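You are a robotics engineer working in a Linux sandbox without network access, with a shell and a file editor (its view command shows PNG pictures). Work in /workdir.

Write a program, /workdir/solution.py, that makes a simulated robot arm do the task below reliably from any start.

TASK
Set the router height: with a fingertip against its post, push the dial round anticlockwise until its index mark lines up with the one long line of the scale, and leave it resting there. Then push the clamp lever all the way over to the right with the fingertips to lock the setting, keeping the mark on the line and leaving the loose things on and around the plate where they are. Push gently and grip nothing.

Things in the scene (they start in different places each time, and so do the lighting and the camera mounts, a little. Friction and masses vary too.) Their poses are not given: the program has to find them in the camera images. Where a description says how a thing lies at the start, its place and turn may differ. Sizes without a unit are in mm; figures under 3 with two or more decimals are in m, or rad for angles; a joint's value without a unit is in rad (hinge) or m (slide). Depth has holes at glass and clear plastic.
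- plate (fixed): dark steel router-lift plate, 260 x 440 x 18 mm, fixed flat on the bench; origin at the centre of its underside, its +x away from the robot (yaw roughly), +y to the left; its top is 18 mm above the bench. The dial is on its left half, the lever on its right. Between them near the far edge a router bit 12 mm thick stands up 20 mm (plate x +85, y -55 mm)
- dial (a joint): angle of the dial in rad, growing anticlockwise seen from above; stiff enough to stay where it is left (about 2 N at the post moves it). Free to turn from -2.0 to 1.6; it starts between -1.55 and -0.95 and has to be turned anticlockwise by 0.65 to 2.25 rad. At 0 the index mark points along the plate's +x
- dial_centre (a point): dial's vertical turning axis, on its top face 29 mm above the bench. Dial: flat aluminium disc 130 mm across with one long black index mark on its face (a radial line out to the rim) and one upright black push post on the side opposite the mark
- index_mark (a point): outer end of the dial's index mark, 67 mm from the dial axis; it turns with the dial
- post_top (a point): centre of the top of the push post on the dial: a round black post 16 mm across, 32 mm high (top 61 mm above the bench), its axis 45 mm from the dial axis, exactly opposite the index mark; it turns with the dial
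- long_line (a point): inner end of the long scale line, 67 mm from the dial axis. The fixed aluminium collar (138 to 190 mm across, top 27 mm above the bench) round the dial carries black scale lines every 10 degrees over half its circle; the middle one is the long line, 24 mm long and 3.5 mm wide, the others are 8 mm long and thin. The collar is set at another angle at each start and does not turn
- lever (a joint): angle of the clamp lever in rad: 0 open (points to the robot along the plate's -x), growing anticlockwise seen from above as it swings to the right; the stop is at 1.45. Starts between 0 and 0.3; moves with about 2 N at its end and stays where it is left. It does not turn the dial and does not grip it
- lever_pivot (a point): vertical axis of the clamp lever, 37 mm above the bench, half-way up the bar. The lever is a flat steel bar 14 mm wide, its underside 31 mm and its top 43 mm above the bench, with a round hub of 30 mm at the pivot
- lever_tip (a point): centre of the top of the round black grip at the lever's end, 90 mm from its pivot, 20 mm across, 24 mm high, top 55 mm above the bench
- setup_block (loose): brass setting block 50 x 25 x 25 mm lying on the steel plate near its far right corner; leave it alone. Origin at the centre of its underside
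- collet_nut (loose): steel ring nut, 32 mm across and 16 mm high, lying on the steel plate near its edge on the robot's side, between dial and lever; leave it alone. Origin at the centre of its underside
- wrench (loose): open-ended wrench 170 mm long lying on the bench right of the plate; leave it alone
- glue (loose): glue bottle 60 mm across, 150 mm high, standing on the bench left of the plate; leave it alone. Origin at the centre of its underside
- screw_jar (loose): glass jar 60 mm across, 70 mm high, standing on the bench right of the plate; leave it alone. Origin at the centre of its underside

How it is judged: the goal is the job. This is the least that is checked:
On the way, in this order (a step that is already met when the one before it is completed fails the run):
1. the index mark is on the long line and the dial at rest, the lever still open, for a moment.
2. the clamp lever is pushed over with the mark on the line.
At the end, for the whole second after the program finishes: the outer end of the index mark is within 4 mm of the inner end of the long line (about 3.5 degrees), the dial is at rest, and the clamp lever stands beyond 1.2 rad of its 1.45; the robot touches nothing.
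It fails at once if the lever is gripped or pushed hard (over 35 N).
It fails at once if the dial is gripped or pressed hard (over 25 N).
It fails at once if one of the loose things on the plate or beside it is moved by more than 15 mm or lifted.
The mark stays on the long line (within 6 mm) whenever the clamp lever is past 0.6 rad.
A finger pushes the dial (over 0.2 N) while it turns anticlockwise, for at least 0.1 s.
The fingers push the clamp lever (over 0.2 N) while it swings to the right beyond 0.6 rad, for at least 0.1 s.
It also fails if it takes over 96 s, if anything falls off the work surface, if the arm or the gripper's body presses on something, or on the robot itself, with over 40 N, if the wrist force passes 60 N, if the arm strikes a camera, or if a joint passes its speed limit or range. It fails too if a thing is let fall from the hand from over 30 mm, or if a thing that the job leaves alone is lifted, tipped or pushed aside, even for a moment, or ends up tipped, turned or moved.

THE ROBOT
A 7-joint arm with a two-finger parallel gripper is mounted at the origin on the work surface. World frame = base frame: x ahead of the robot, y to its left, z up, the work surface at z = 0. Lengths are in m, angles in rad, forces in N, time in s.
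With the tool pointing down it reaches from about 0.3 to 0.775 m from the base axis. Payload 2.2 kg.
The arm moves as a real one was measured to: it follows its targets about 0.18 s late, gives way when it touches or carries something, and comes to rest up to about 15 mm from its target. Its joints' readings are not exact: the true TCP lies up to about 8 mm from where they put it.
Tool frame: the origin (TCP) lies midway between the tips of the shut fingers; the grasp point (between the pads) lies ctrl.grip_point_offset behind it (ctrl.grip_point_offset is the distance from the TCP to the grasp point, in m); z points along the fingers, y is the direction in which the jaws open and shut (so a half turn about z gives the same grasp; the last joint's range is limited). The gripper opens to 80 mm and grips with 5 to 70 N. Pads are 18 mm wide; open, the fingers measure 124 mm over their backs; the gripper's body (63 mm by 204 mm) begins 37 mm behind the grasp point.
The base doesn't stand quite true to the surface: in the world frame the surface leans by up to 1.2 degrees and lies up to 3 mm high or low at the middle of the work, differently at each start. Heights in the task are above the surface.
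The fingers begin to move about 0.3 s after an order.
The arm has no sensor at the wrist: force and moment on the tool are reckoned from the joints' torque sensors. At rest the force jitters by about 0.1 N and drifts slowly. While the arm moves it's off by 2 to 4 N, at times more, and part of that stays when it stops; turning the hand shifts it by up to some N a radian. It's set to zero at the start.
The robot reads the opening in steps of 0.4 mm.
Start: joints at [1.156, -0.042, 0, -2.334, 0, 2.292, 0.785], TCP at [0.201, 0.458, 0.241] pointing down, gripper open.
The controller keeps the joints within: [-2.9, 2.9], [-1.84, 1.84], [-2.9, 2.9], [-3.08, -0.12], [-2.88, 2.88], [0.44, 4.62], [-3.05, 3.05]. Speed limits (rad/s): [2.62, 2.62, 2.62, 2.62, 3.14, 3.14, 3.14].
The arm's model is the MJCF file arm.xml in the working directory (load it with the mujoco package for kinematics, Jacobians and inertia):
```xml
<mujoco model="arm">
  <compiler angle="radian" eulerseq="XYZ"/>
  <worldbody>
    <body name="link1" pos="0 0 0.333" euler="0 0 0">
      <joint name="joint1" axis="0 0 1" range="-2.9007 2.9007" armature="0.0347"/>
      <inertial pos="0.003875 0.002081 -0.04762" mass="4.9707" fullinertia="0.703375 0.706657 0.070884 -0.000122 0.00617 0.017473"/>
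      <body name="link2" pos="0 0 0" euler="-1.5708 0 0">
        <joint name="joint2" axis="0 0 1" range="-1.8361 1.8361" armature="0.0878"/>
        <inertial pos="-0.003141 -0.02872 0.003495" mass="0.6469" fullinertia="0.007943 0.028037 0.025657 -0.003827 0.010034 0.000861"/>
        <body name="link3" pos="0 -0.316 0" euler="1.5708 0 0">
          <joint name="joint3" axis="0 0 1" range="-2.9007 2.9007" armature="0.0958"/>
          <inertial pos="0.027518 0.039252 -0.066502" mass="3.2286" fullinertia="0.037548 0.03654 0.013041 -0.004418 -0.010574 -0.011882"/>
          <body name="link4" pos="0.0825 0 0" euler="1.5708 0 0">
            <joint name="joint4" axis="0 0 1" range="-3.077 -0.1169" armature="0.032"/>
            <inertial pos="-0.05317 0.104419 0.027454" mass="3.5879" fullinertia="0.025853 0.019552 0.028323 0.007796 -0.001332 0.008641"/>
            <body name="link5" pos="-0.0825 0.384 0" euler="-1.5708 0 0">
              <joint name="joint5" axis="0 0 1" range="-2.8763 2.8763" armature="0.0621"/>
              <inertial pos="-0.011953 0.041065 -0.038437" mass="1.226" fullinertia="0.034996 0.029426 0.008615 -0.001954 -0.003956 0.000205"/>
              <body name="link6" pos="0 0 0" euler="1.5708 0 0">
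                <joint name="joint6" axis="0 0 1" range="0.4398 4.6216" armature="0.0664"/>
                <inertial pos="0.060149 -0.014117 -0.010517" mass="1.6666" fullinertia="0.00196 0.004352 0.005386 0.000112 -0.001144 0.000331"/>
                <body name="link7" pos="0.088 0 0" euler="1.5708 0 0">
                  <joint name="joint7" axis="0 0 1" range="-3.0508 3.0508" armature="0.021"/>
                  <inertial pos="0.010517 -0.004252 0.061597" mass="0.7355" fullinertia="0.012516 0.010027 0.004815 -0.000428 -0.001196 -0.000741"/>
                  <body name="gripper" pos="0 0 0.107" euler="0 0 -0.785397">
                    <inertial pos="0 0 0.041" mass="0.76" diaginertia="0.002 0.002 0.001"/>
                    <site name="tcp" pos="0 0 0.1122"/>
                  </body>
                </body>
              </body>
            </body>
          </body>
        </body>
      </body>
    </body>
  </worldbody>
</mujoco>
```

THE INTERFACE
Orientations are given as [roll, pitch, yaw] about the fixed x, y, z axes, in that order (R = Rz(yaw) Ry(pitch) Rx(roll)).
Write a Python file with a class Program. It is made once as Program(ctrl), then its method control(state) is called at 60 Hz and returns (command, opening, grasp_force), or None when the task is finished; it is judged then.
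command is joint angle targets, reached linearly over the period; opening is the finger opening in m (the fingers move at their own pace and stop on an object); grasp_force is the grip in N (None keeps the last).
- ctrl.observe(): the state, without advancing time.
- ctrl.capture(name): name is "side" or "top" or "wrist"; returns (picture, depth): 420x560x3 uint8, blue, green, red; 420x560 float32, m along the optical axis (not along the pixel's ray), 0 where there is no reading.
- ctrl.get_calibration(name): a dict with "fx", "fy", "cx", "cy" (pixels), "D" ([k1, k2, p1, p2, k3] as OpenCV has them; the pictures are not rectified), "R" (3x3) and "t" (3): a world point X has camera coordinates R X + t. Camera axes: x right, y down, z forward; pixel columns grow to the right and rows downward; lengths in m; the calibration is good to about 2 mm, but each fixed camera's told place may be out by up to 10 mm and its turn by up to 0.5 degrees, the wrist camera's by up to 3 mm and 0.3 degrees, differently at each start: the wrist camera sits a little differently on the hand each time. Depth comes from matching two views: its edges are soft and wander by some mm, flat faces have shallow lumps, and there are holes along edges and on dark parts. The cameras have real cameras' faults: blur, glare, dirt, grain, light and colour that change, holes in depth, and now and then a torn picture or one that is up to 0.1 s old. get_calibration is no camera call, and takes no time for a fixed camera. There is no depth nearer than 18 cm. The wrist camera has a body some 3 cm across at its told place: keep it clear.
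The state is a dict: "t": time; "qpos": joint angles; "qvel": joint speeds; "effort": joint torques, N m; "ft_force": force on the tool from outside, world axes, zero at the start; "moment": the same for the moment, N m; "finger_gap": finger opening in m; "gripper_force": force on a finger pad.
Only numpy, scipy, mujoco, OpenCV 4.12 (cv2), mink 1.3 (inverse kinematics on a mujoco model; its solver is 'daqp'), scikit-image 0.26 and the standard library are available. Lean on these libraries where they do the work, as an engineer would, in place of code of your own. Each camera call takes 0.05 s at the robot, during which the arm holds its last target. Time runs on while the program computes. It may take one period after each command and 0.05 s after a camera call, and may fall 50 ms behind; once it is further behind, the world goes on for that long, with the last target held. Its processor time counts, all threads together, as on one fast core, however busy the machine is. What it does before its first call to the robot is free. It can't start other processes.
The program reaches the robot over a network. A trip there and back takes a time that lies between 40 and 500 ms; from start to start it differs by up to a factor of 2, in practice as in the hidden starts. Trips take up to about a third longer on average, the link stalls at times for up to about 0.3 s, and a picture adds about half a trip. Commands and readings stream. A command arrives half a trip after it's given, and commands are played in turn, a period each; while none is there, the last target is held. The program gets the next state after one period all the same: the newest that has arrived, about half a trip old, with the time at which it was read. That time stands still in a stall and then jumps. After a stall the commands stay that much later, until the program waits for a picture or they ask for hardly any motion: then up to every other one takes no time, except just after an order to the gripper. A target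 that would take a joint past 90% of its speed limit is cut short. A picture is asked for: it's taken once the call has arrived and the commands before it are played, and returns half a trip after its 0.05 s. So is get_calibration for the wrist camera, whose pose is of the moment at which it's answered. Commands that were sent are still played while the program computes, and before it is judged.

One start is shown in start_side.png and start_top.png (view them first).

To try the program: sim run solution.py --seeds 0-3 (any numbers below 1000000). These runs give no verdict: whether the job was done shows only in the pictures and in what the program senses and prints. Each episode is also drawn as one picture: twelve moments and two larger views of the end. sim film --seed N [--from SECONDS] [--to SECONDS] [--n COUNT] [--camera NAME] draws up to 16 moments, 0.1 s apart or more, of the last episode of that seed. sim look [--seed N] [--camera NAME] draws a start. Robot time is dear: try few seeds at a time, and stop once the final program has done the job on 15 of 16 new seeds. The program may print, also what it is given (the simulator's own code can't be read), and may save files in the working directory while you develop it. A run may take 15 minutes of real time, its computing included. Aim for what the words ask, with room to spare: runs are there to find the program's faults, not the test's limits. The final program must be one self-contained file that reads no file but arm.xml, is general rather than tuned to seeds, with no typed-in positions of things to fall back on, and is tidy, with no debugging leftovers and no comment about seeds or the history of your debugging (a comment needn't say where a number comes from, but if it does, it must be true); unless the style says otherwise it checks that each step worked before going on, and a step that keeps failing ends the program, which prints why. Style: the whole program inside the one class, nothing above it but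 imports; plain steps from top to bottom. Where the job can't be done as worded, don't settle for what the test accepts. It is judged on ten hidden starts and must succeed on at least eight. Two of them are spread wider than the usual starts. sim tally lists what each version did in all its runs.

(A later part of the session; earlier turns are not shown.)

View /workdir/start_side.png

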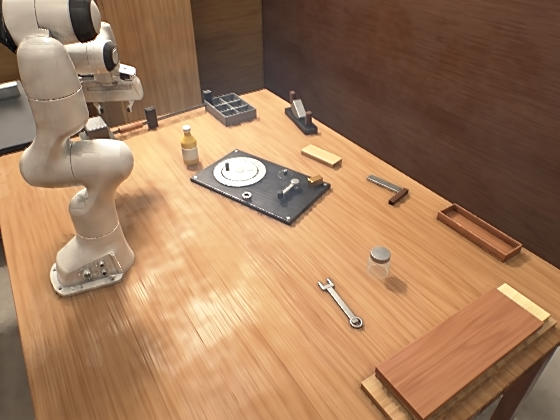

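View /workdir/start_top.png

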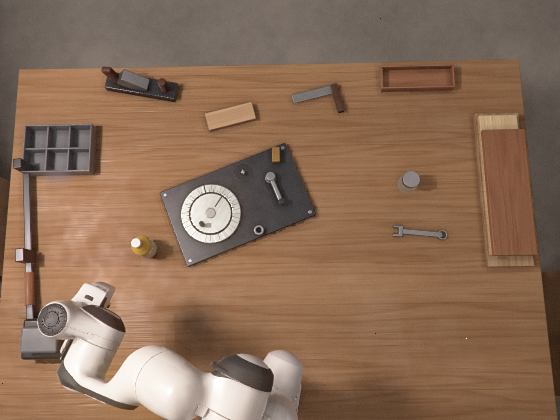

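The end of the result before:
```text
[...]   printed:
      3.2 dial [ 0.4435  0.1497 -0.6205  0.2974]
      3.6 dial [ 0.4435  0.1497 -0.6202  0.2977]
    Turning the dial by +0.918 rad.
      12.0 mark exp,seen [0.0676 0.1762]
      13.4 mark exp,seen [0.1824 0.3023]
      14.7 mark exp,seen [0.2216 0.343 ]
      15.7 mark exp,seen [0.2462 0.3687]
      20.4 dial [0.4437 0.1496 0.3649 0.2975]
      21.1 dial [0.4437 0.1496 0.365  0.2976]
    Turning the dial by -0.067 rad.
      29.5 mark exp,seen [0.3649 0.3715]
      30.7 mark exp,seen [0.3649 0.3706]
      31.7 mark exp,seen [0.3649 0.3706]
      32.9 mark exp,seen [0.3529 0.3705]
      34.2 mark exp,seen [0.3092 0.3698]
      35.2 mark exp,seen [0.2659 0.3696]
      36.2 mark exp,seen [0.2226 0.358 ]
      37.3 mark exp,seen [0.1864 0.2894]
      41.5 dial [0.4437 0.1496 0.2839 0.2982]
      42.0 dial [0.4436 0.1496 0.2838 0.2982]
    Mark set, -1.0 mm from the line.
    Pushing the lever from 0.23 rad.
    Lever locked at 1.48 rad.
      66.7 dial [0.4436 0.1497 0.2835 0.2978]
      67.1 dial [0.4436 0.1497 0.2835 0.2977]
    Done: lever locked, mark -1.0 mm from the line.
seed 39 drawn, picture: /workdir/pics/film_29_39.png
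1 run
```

```bash
cd /workdir; sed -n 1,265p solution.py; md5sum solution.py
```

```bash
cd /workdir; sim run solution.py --seeds 200-203; sim run solution.py --seeds 204-207
```

```text
from collections import deque

import cv2
import mink
import mujoco
import numpy as np
from scipy import ndimage, optimize, stats


class Program:
    """Turns the router dial to the long line, then pushes the clamp lever over.

    A pose is [x, y, z, yaw] of the tool pointing down; the wrist camera is on its yaw side.
    Post and lever grip are both pushed round their axes with the back of one shut finger.
    Angles are world bearings: the dial's is that of its mark, the lever's runs from tip to pivot.
    """

    RATE = 60

    # Sizes, and heights above the bench (m).
    PLATE_HALF, PLATE_TOP = (0.130, 0.220), 0.018
    COLLAR_RADIUS, COLLAR_TOP = 0.095, 0.027
    GAP_RADIUS, DIAL_TOP = 0.067, 0.029
    POST_ARM, POST_RADIUS, POST_TOP = 0.045, 0.008, 0.061
    LEVER_ARM, GRIP_RADIUS, HUB_RADIUS, BAR_HALF = 0.090, 0.010, 0.015, 0.007
    FINGER_BACK = 0.016      # from the TCP to where the back of a shut finger meets a knob
    STANDOFF = 0.011         # room beside a knob when the finger comes down or goes up
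    PUSH_HEIGHT, HOVER_HEIGHT, LOOK_HEIGHT = 0.044, 0.078, 0.190

    # Angles (rad).
    LEVER_STOP, LEVER_LOCKED = 1.45, 1.35
    DIAL_AIM, DIAL_ACCEPT = 0.006, 0.030

    # Rises in force (N) that mean an obstacle, and the lever's stop.
    FORCE_JUMP, FORCE_STOP = 10.0, 3.5

    class Failure(Exception):
        """A step did not work."""

    def __init__(self, ctrl):
        cv2.setNumThreads(1)
        self.ctrl = ctrl
        self.model = mujoco.MjModel.from_xml_path("arm.xml")
        self.data = mujoco.MjData(self.model)
        self.ik = mink.Configuration(self.model)
        self.limits = [mink.ConfigurationLimit(self.model)]
        self.reach = mink.FrameTask("tcp", "site", position_cost=1.0, orientation_cost=0.5)
        self.elbow_up = mink.PostureTask(self.model, cost=[0, 0, 0.02, 0, 0, 0, 0])
        self.elbow_up.set_target(np.zeros(7))
        self.path = deque(maxlen=int(0.6 * self.RATE))   # wanted positions the arm may still trail
        self.trim = np.zeros(3)                          # offset that makes up for sag and friction
        self.bench = np.zeros(3)                         # bench plane: z = a x + b y + c
        self.steps = self.run()

    def control(self, state):
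        self.state = state
        joints = next(self.steps, None)
        return None if joints is None else (joints, 0.0, 10.0)

    # ------------------------------------------------------------------ the job

    def run(self):
        self.ik.update(self.state["qpos"])
        self.pose = self.measured_pose()
        try:
            self.find_plate()
            yield from self.set_dial()
            yield from self.lock_lever()
            yield from self.check_setting()
        except self.Failure as why:
            print(f"Stopped: {why}.")
            yield from self.rise()

    def set_dial(self):
        centre, mark, line = yield from self.look(self.dial_guess, self.read_dial)
        for _ in range(3):
            print(f"Turning the dial by {line - mark:+.3f} rad.")
            try:
                yield from self.turn_dial(centre, mark, line)
            except self.Failure as why:
                print(f"Turn broken off: {why}.")
            yield from self.rise()
            centre, mark, line = yield from self.look(centre, self.read_dial)
            if abs(line - mark) < self.DIAL_ACCEPT:
                print(f"Mark set, {(mark - line) * self.GAP_RADIUS * 1000:+.1f} mm from the line.")
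                return
        raise self.Failure("the mark would not come to rest on the long line")

    def turn_dial(self, centre, mark, line):
        """Push the post most of the way, then close in by steps, watching the mark.

        The push is anticlockwise (sense 1); only an overshoot is taken back from the other side.
        """
        sense = np.sign(line - mark)

        def finger(turn, room=0.0):
            side = sense * (self.POST_RADIUS + self.FINGER_BACK + room)
            return self.beside(centre, self.POST_ARM, mark + sense * turn, side)

        turn = max(abs(line - mark) - 0.3, -0.12)   # short of the line, wherever the finger really is
        start = min(turn, 0.0)
        yield from self.come_down(finger(start, self.STANDOFF))
        try:
            yield from self.move(finger(start), speed=0.015, guarded=True)
            yield from self.swing(finger, start, turn, self.POST_ARM, speed=0.016)
            yield from self.catch_up(self.turned([0, -sense], self.pose[3]))
            for _ in range(14):   # the trim is left alone here, so the finger only moves when told to
                yield from self.wait_still()
                left = sense * (line - self.read_mark(centre, mark + sense * max(turn, 0.0)))
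                if left < self.DIAL_AIM:
                    break
                step = max(0.6 * left, min(left, 0.03))
                for part in np.linspace(0, step, int((0.2 + 3 * step) * self.RATE)):
                    yield self.command(finger(turn + part), correct=False)
                turn += step
        except self.Failure:
            yield from self.back_off(sense)
            raise
        yield from self.back_off(sense)

    def lock_lever(self):
        right_half = self.plate_centre + self.turned([0, -0.6 * self.PLATE_HALF[1]], self.plate_yaw)
        pivot, angle = yield from self.look(right_half, self.read_lever)
        for _ in range(3):
            print(f"Pushing the lever from {angle - self.plate_yaw:.2f} rad.")
            try:
                yield from self.push_lever(pivot, angle)
            except self.Failure as why:
                print(f"Push broken off: {why}.")
            yield from self.rise()
            pivot, angle = yield from self.look(right_half, self.read_lever)
            if angle - self.plate_yaw > self.LEVER_LOCKED:
                print(f"Lever locked at {angle - self.plate_yaw:.2f} rad.")
                return
        raise self.Failure("the lever would not go over")

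    def push_lever(self, pivot, start):
        """Swing the lever to just short of its stop, then creep on until the stop is felt."""
        def finger(angle, room=0.0):
            return self.beside(pivot, self.LEVER_ARM, angle, self.GRIP_RADIUS + self.FINGER_BACK + room)

        stop = self.plate_yaw + self.LEVER_STOP
        near = max(start, stop - 0.12)
        yield from self.come_down(finger(start, self.STANDOFF))
        try:
            yield from self.move(finger(start), speed=0.015, guarded=True)
            yield from self.swing(finger, start, near, self.LEVER_ARM, speed=0.024)
            yield from self.hold(0.4)
            against, before = self.turned([0, 1], stop), self.state["ft_force"][:2].copy()
            for angle in np.arange(near, stop + 0.25, 0.007 / self.LEVER_ARM / self.RATE):
                yield self.command(finger(angle), correct=False)
                if (self.state["ft_force"][:2] - before) @ against > self.FORCE_STOP:
                    break
        except self.Failure:
            yield from self.back_off(1)
            raise
        yield from self.back_off(1)

    def check_setting(self):
        _, mark, line = yield from self.look(self.dial_guess, self.read_dial)
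        off = f"{(mark - line) * self.GAP_RADIUS * 1000:+.1f} mm from the line"
        if abs(mark - line) > 1.5 * self.DIAL_ACCEPT:
            raise self.Failure(f"after locking, the mark is {off}")
        print(f"Done: lever locked, mark {off}.")

    def look(self, spot, read):
        """Read the scene from above a spot; two pictures must agree, else shift to dodge glare."""
        for x, y, turn in [(0, 0, 0), (0.02, -0.04, 0.3), (0.02, 0.04, -0.3), (-0.02, 0, 0)]:
            above = spot + self.turned([0.015 + x, 0.02 + y], self.plate_yaw)
            yield from self.move([*above, self.LOOK_HEIGHT, self.plate_yaw + turn], speed=0.18)
            yield from self.wait_still()
            readings = []
            for _ in range(3):
                reading = read(self.picture("wrist"))
                yield from self.hold(0.05)
                if reading is None:
                    continue
                for other in readings:
                    if (np.linalg.norm(reading[0] - other[0]) < 0.003
                            and np.allclose(reading[1:], other[1:], rtol=0, atol=0.03)):
                        return [(a + b) / 2 for a, b in zip(reading, other)]
                readings.append(reading)
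        raise self.Failure(f"{read.__name__} got no clear reading from four viewpoints")

    # ------------------------------------------------------------------ moving

    def beside(self, axis, arm, angle, side):
        """Pose at pushing height, `side` to the left of a knob that stands `arm` behind an axis."""
        xy = axis + self.turned([-arm, side], angle)
        bearing = np.arctan2(xy[1], xy[0])
        yaw = np.clip(angle, bearing - 2.1, bearing + 3.6)   # the range of the last joint
        return np.r_[self.at_height(xy, self.PUSH_HEIGHT), yaw]

    def come_down(self, pose):
        yield from self.move(pose + [0, 0, self.HOVER_HEIGHT - self.PUSH_HEIGHT, 0], speed=0.10)
        yield from self.settle(0.002, limit=2.5)
        yield from self.move(pose, speed=0.025, guarded=True)
        yield from self.settle(0.002, limit=1.5)

    def back_off(self, sense):
        away = self.turned([0, sense * self.STANDOFF], self.pose[3])
        yield from self.move([*(self.measured_pose()[:2] + away), *self.pose[2:]], speed=0.025)
        yield from self.settle(0.005, limit=2.0)

    def rise(self):
        clear = self.at_height(self.pose[:2], self.HOVER_HEIGHT + 0.025)[2]
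        if self.pose[2] < clear:
            yield from self.move([*self.pose[:2], clear, self.pose[3]], speed=0.07)

    def move(self, goal, speed, guarded=False):
        start, change = self.pose, np.asarray(goal) - self.pose
        seconds = max(np.linalg.norm(change[:3]) / speed, abs(change[3]) / 0.9, 0.5)
        yield from self.follow(lambda u: start + u * change, seconds, guarded)

    def swing(self, finger, start, end, arm, speed):
        seconds = max(abs(end - start) * arm / speed, 0.3)
        yield from self.follow(lambda u: finger(start + u * (end - start)), seconds, guarded=True)

    def follow(self, curve, seconds, guarded):
        """Run along curve(0..1) with a soft start and end; if guarded, give up when the force jumps."""
        pace = np.sin(np.linspace(0, np.pi, int(seconds * self.RATE) + 2)[1:-1])
        pace = np.minimum(pace, 1.5 / seconds)
        forces = deque([self.state["ft_force"]] * 5, maxlen=int(1.5 * self.RATE))
        for u in np.cumsum(pace) / pace.sum():
            yield self.command(curve(u))
            forces.append(self.state["ft_force"])
            recent = np.array(forces)
            if guarded and np.linalg.norm(recent[-5:].mean(axis=0) - recent[:5].mean(axis=0)) > self.FORCE_JUMP:
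                raise self.Failure("the finger met too much resistance")

    def hold(self, seconds):
        for _ in range(int(seconds * self.RATE)):
            yield self.command(self.pose, correct=False)

    def wait_still(self):
        yield from self.hold(0.3)
        for _ in range(12):
            time, place = self.state["t"], self.measured_pose()[:3]
            yield from self.hold(0.15)
            if self.state["t"] > time + 0.1 and np.linalg.norm(self.measured_pose()[:3] - place) < 0.0002:
                return

    def catch_up(self, direction):
        """Let the trim work only while the arm trails the wanted pose in a direction."""
        yield from self.hold(0.5)
        for _ in range(2 * self.RATE):
            if (self.pose - self.measured_pose())[:2] @ direction < 0.002:
                return
            yield self.command(self.pose)

    def settle(self, tolerance, limit):
        """Let the trim draw the arm to the wanted pose, for at most `limit` seconds."""
        for tick in range(int(limit * self.RATE)):
            yield self.command(self.pose)
            if (tick > 0.4 * self.RATE and np.abs(self.state["qvel"]).max() < 0.01
                    and np.linalg.norm((self.measured_pose() - self.pose)[:3]) < tolerance):
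                return

    def command(self, pose, correct=True):
        """Joint targets for a pose. The trim integrates the arm's distance from the recent path."""
        self.pose = np.array(pose, float)
        self.path.append(self.pose[:3])
        if correct:
            errors = np.array(self.path) - self.measured_pose()[:3]
            error = errors[np.linalg.norm(errors, axis=1).argmin()]
7ebf6708e10cd534ff344820990c686b  solution.py
```

```text
seed 200: ran (54.34 s, 2.74 s of it while the program computed)
  peaks (forces smoothed over 0.04 s; joint_speed as a share of its limit): {'wrist_N': 7.47, 'joint_speed': 0.45}
  printed:
    Turning the dial by +1.591 rad.
    Mark set, -0.5 mm from the line.
    Pushing the lever from 0.14 rad.
    Lever locked at 1.49 rad.
    Done: lever locked, mark -0.5 mm from the line.
seed 201: ran (50.65 s, 3.42 s of it while the program computed)
  peaks (forces smoothed over 0.04 s; joint_speed as a share of its limit): {'wrist_N': 6.41, 'joint_speed': 0.46}
  printed:
    Turning the dial by +1.260 rad.
    Mark set, -0.1 mm from the line.
    Pushing the lever from 0.30 rad.
    Lever locked at 1.46 rad.
    Done: lever locked, mark -0.0 mm from the line.
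seed 202: ran (54.39 s, 2.47 s of it while the program computed)
  peaks (forces smoothed over 0.04 s; joint_speed as a share of its limit): {'wrist_N': 6.41, 'joint_speed': 0.46}
  printed:
    Turning the dial by +1.961 rad.
    Mark set, -0.1 mm from the line.
    Pushing the lever from 0.30 rad.
    Lever locked at 1.48 rad.
    Done: lever locked, mark -0.1 mm from the line.
seed 203: ran (53.9 s, 3.26 s of it while the program computed)
  peaks (forces smoothed over 0.04 s; joint_speed as a share of its limit): {'wrist_N': 7.12, 'joint_speed': 0.47}
  printed:
    Turning the dial by +1.258 rad.
    Mark set, -0.5 mm from the line.
    Pushing the lever from 0.28 rad.
    Lever locked at 1.47 rad.
    Done: lever locked, mark -0.5 mm from the line.
seed 200 drawn, picture: /workdir/pics/film_33_200.png
seed 201 drawn, picture: /workdir/pics/film_33_201.png
seed 202 drawn, picture: /workdir/pics/film_33_202.png
seed 203 drawn, picture: /workdir/pics/film_33_203.png
4 run
seed 204: ran (53.26 s, 3.1 s of it while the program computed)
  peaks (forces smoothed over 0.04 s; joint_speed as a share of its limit): {'wrist_N': 8.29, 'joint_speed': 0.45}
  printed:
    Turning the dial by +0.942 rad.
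    Mark set, -0.2 mm from the line.
    Pushing the lever from 0.25 rad.
    Lever locked at 1.48 rad.
    Done: lever locked, mark -0.1 mm from the line.
seed 205: ran (56.78 s, 2.94 s of it while the program computed)
  peaks (forces smoothed over 0.04 s; joint_speed as a share of its limit): {'wrist_N': 6.61, 'joint_speed': 0.46}
  printed:
    Turning the dial by +1.116 rad.
    Mark set, -0.1 mm from the line.
    Pushing the lever from 0.30 rad.
    Lever locked at 1.47 rad.
    Done: lever locked, mark -0.1 mm from the line.
seed 206: ran (50.84 s, 2.08 s of it while the program computed)
  peaks (forces smoothed over 0.04 s; joint_speed as a share of its limit): {'wrist_N': 7.17, 'joint_speed': 0.46}
  printed:
    Turning the dial by +1.741 rad.
    Mark set, -0.2 mm from the line.
    Pushing the lever from 0.28 rad.
    Lever locked at 1.46 rad.
    Done: lever locked, mark -0.2 mm from the line.
seed 207: ran (53.68 s, 2.56 s of it while the program computed)
  peaks (forces smoothed over 0.04 s; joint_speed as a share of its limit): {'wrist_N': 5.54, 'joint_speed': 0.46}
  printed:
    Turning the dial by +1.139 rad.
    Mark set, -0.3 mm from the line.
    Pushing the lever from 0.33 rad.
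    Lever locked at 1.48 rad.
    Done: lever locked, mark -0.3 mm from the line.
seed 204 drawn, picture: /workdir/pics/film_37_204.png
seed 205 drawn, picture: /workdir/pics/film_37_205.png
seed 206 drawn, picture: /workdir/pics/film_37_206.png
seed 207 drawn, picture: /workdir/pics/film_37_207.png
4 run
```

```bash
cd /workdir; sim run solution.py --seeds 208-211; sim run solution.py --seeds 212-215; sim tally; python - <<'E'
import cv2,glob,numpy as np
a=[cv2.imread(glob.glob(f'pics/film_*_{s}.png')[0])[675:] for s in range(200,216)]
a=[np.hstack([x[:,110:480],x[:,740:1110]]) for x in a]
a=[cv2.resize(x,None,fx=.72,fy=.72,interpolation=cv2.INTER_AREA) for x in a]
cv2.imwrite('m.png',np.vstack([np.hstack(a[i:i+4]) for i in range(0,16,4)]))
E
```

View /workdir/m.png

```text
seed 208: ran (55.38 s, 2.76 s of it while the program computed)
  peaks (forces smoothed over 0.04 s; joint_speed as a share of its limit): {'wrist_N': 5.5, 'joint_speed': 0.45}
  printed:
    Turning the dial by +2.035 rad.
    Mark set, -0.3 mm from the line.
    Pushing the lever from 0.05 rad.
    Lever locked at 1.48 rad.
    Done: lever locked, mark -0.4 mm from the line.
seed 209: ran (57.12 s, 2.83 s of it while the program computed)
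  peaks (forces smoothed over 0.04 s; joint_speed as a share of its limit): {'wrist_N': 6.81, 'joint_speed': 0.45}
  printed:
    Turning the dial by +1.899 rad.
    Mark set, +0.2 mm from the line.
    Pushing the lever from 0.11 rad.
    Lever locked at 1.47 rad.
    Done: lever locked, mark +0.1 mm from the line.
seed 210: ran (51.43 s, 3.08 s of it while the program computed)
  peaks (forces smoothed over 0.04 s; joint_speed as a share of its limit): {'wrist_N': 5.31, 'joint_speed': 0.45}
  printed:
    Turning the dial by +1.229 rad.
    Mark set, +0.1 mm from the line.
    Pushing the lever from 0.22 rad.
    Lever locked at 1.47 rad.
    Done: lever locked, mark +0.2 mm from the line.
seed 211: ran (56.05 s, 2.09 s of it while the program computed)
  peaks (forces smoothed over 0.04 s; joint_speed as a share of its limit): {'wrist_N': 8.97, 'joint_speed': 0.45}
  printed:
    Turning the dial by +1.749 rad.
    Mark set, -0.2 mm from the line.
    Pushing the lever from 0.20 rad.
    Lever locked at 1.44 rad.
    Done: lever locked, mark -0.2 mm from the line.
seed 208 drawn, picture: /workdir/pics/film_41_208.png
seed 209 drawn, picture: /workdir/pics/film_41_209.png
seed 210 drawn, picture: /workdir/pics/film_41_210.png
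seed 211 drawn, picture: /workdir/pics/film_41_211.png
4 run
seed 212: ran (56.64 s, 2.51 s of it while the program computed)
  peaks (forces smoothed over 0.04 s; joint_speed as a share of its limit): {'wrist_N': 7.47, 'joint_speed': 0.45}
  printed:
    Turning the dial by +1.744 rad.
    Mark set, -0.2 mm from the line.
    Pushing the lever from 0.24 rad.
    Lever locked at 1.48 rad.
    Done: lever locked, mark -0.2 mm from the line.
seed 213: ran (53.69 s, 2.3 s of it while the program computed)
  peaks (forces smoothed over 0.04 s; joint_speed as a share of its limit): {'wrist_N': 7.48, 'joint_speed': 0.46}
  printed:
    Turning the dial by +1.179 rad.
    Mark set, -0.3 mm from the line.
    Pushing the lever from 0.01 rad.
    Lever locked at 1.45 rad.
    Done: lever locked, mark -0.2 mm from the line.
seed 214: ran (52.64 s, 2.39 s of it while the program computed)
  peaks (forces smoothed over 0.04 s; joint_speed as a share of its limit): {'wrist_N': 7.88, 'joint_speed': 0.46}
  printed:
    Turning the dial by +1.000 rad.
    Mark set, +0.1 mm from the line.
    Pushing the lever from 0.23 rad.
    Lever locked at 1.47 rad.
    Done: lever locked, mark +0.1 mm from the line.
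seed 215: ran (53.3 s, 1.72 s of it while the program computed)
  peaks (forces smoothed over 0.04 s; joint_speed as a share of its limit): {'wrist_N': 6.09, 'joint_speed': 0.45}
  printed:
    Turning the dial by +1.307 rad.
    Mark set, -0.3 mm from the line.
    Pushing the lever from 0.10 rad.
    Lever locked at 1.46 rad.
    Done: lever locked, mark -0.3 mm from the line.
seed 212 drawn, picture: /workdir/pics/film_45_212.png
seed 213 drawn, picture: /workdir/pics/film_45_213.png
seed 214 drawn, picture: /workdir/pics/film_45_214.png
seed 215 drawn, picture: /workdir/pics/film_45_215.png
4 run
version 1, grab.py: 6 runs, on seeds 0-5; peak wrist force 0 N, highest fall 0 mm, largest shift of a thing to be left alone 0 mm
version 2, ex.py: 3 runs, on seeds 0-2; peak wrist force 1 N, highest fall 0 mm, largest shift of a thing to be left alone 0 mm
version 3, dev.py: 2 runs, on seeds 0-1; peak wrist force 6 N, highest fall 0 mm, largest shift of a thing to be left alone 0 mm
version 4, dev.py: 4 runs, on seeds 11-13,27; peak wrist force 7 N, highest fall 0 mm, largest shift of a thing to be left alone 0 mm
version 5, dev.py: 1 runs, on seeds 22; peak wrist force 6 N, highest fall 0 mm, largest shift of a thing to be left alone 0 mm
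version 6, solution.py: 8 runs, on seeds 100-107; peak wrist force 8 N, highest fall 0 mm, largest shift of a thing to be left alone 0 mm
version 7, dev.py: 2 runs, on seeds 102,105; peak wrist force 7 N, highest fall 0 mm, largest shift of a thing to be left alone 0 mm
version 8, dev.py: 2 runs, on seeds 102,105; peak wrist force 8 N, highest fall 0 mm, largest shift of a thing to be left alone 0 mm
version 9, dev.py: 1 runs, on seeds 39; peak wrist force 5 N, highest fall 0 mm, largest shift of a thing to be left alone 0 mm
version 10, solution.py as it stands: 16 runs, on seeds 200-215; peak wrist force 9 N, highest fall 0 mm, largest shift of a thing to be left alone 0 mm
```

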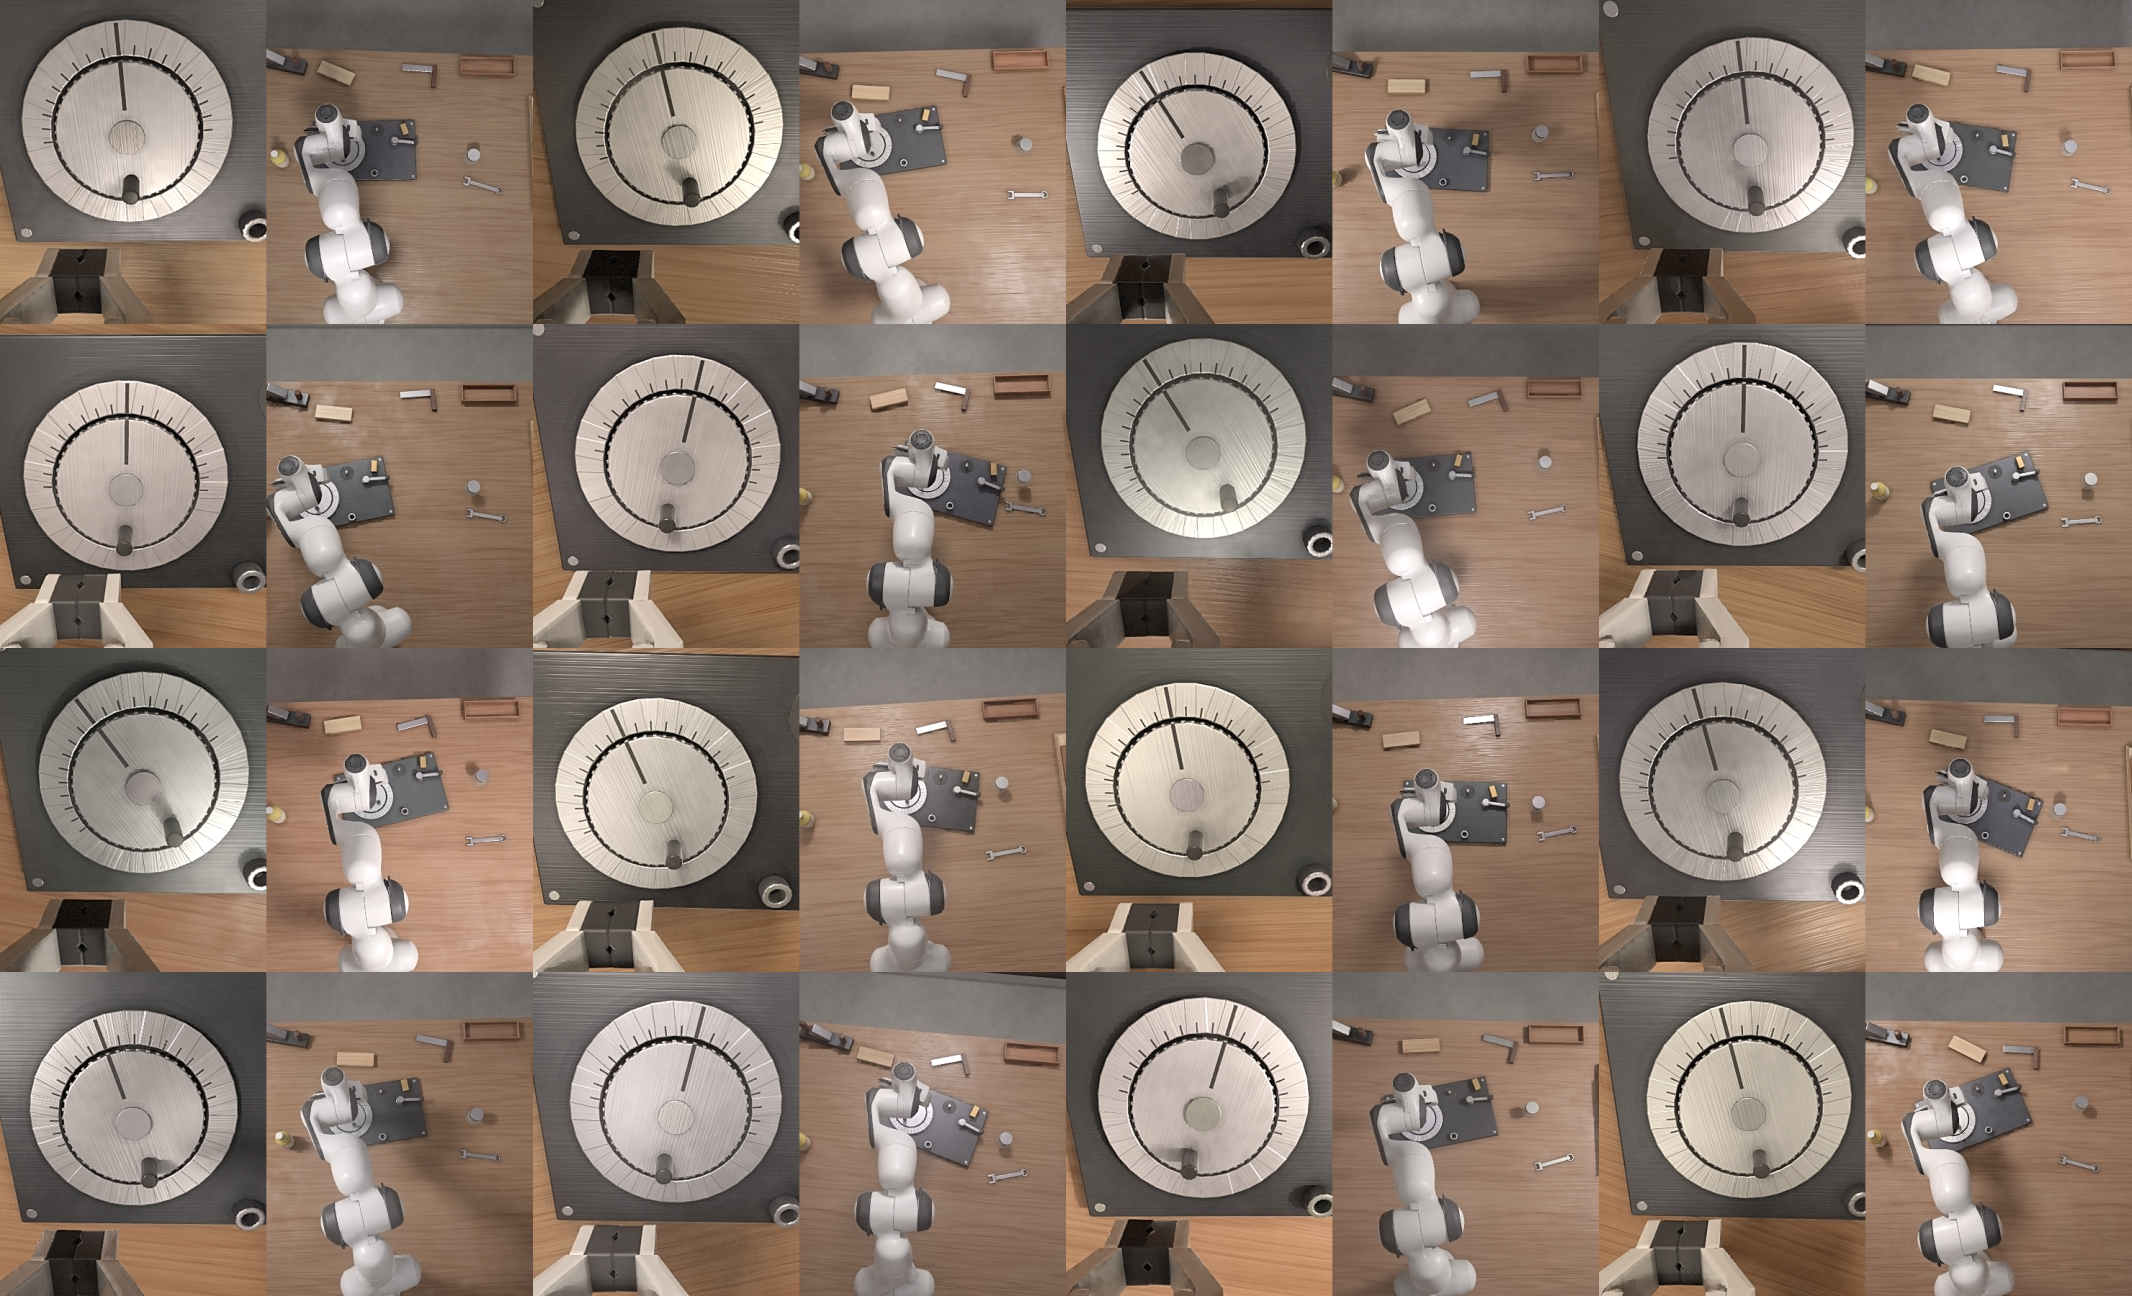

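```bash
cd /workdir; rm -rf d a.py b.py c.py e.py f.py ex.py grab.py off.py dev.py wrap.txt force.txt looks.txt o.txt m.png __pycache__; ls; md5sum solution.py
```

```text
arm.xml
pics
solution.py
start_side.png
start_top.png
7ebf6708e10cd534ff344820990c686b  solution.py
```

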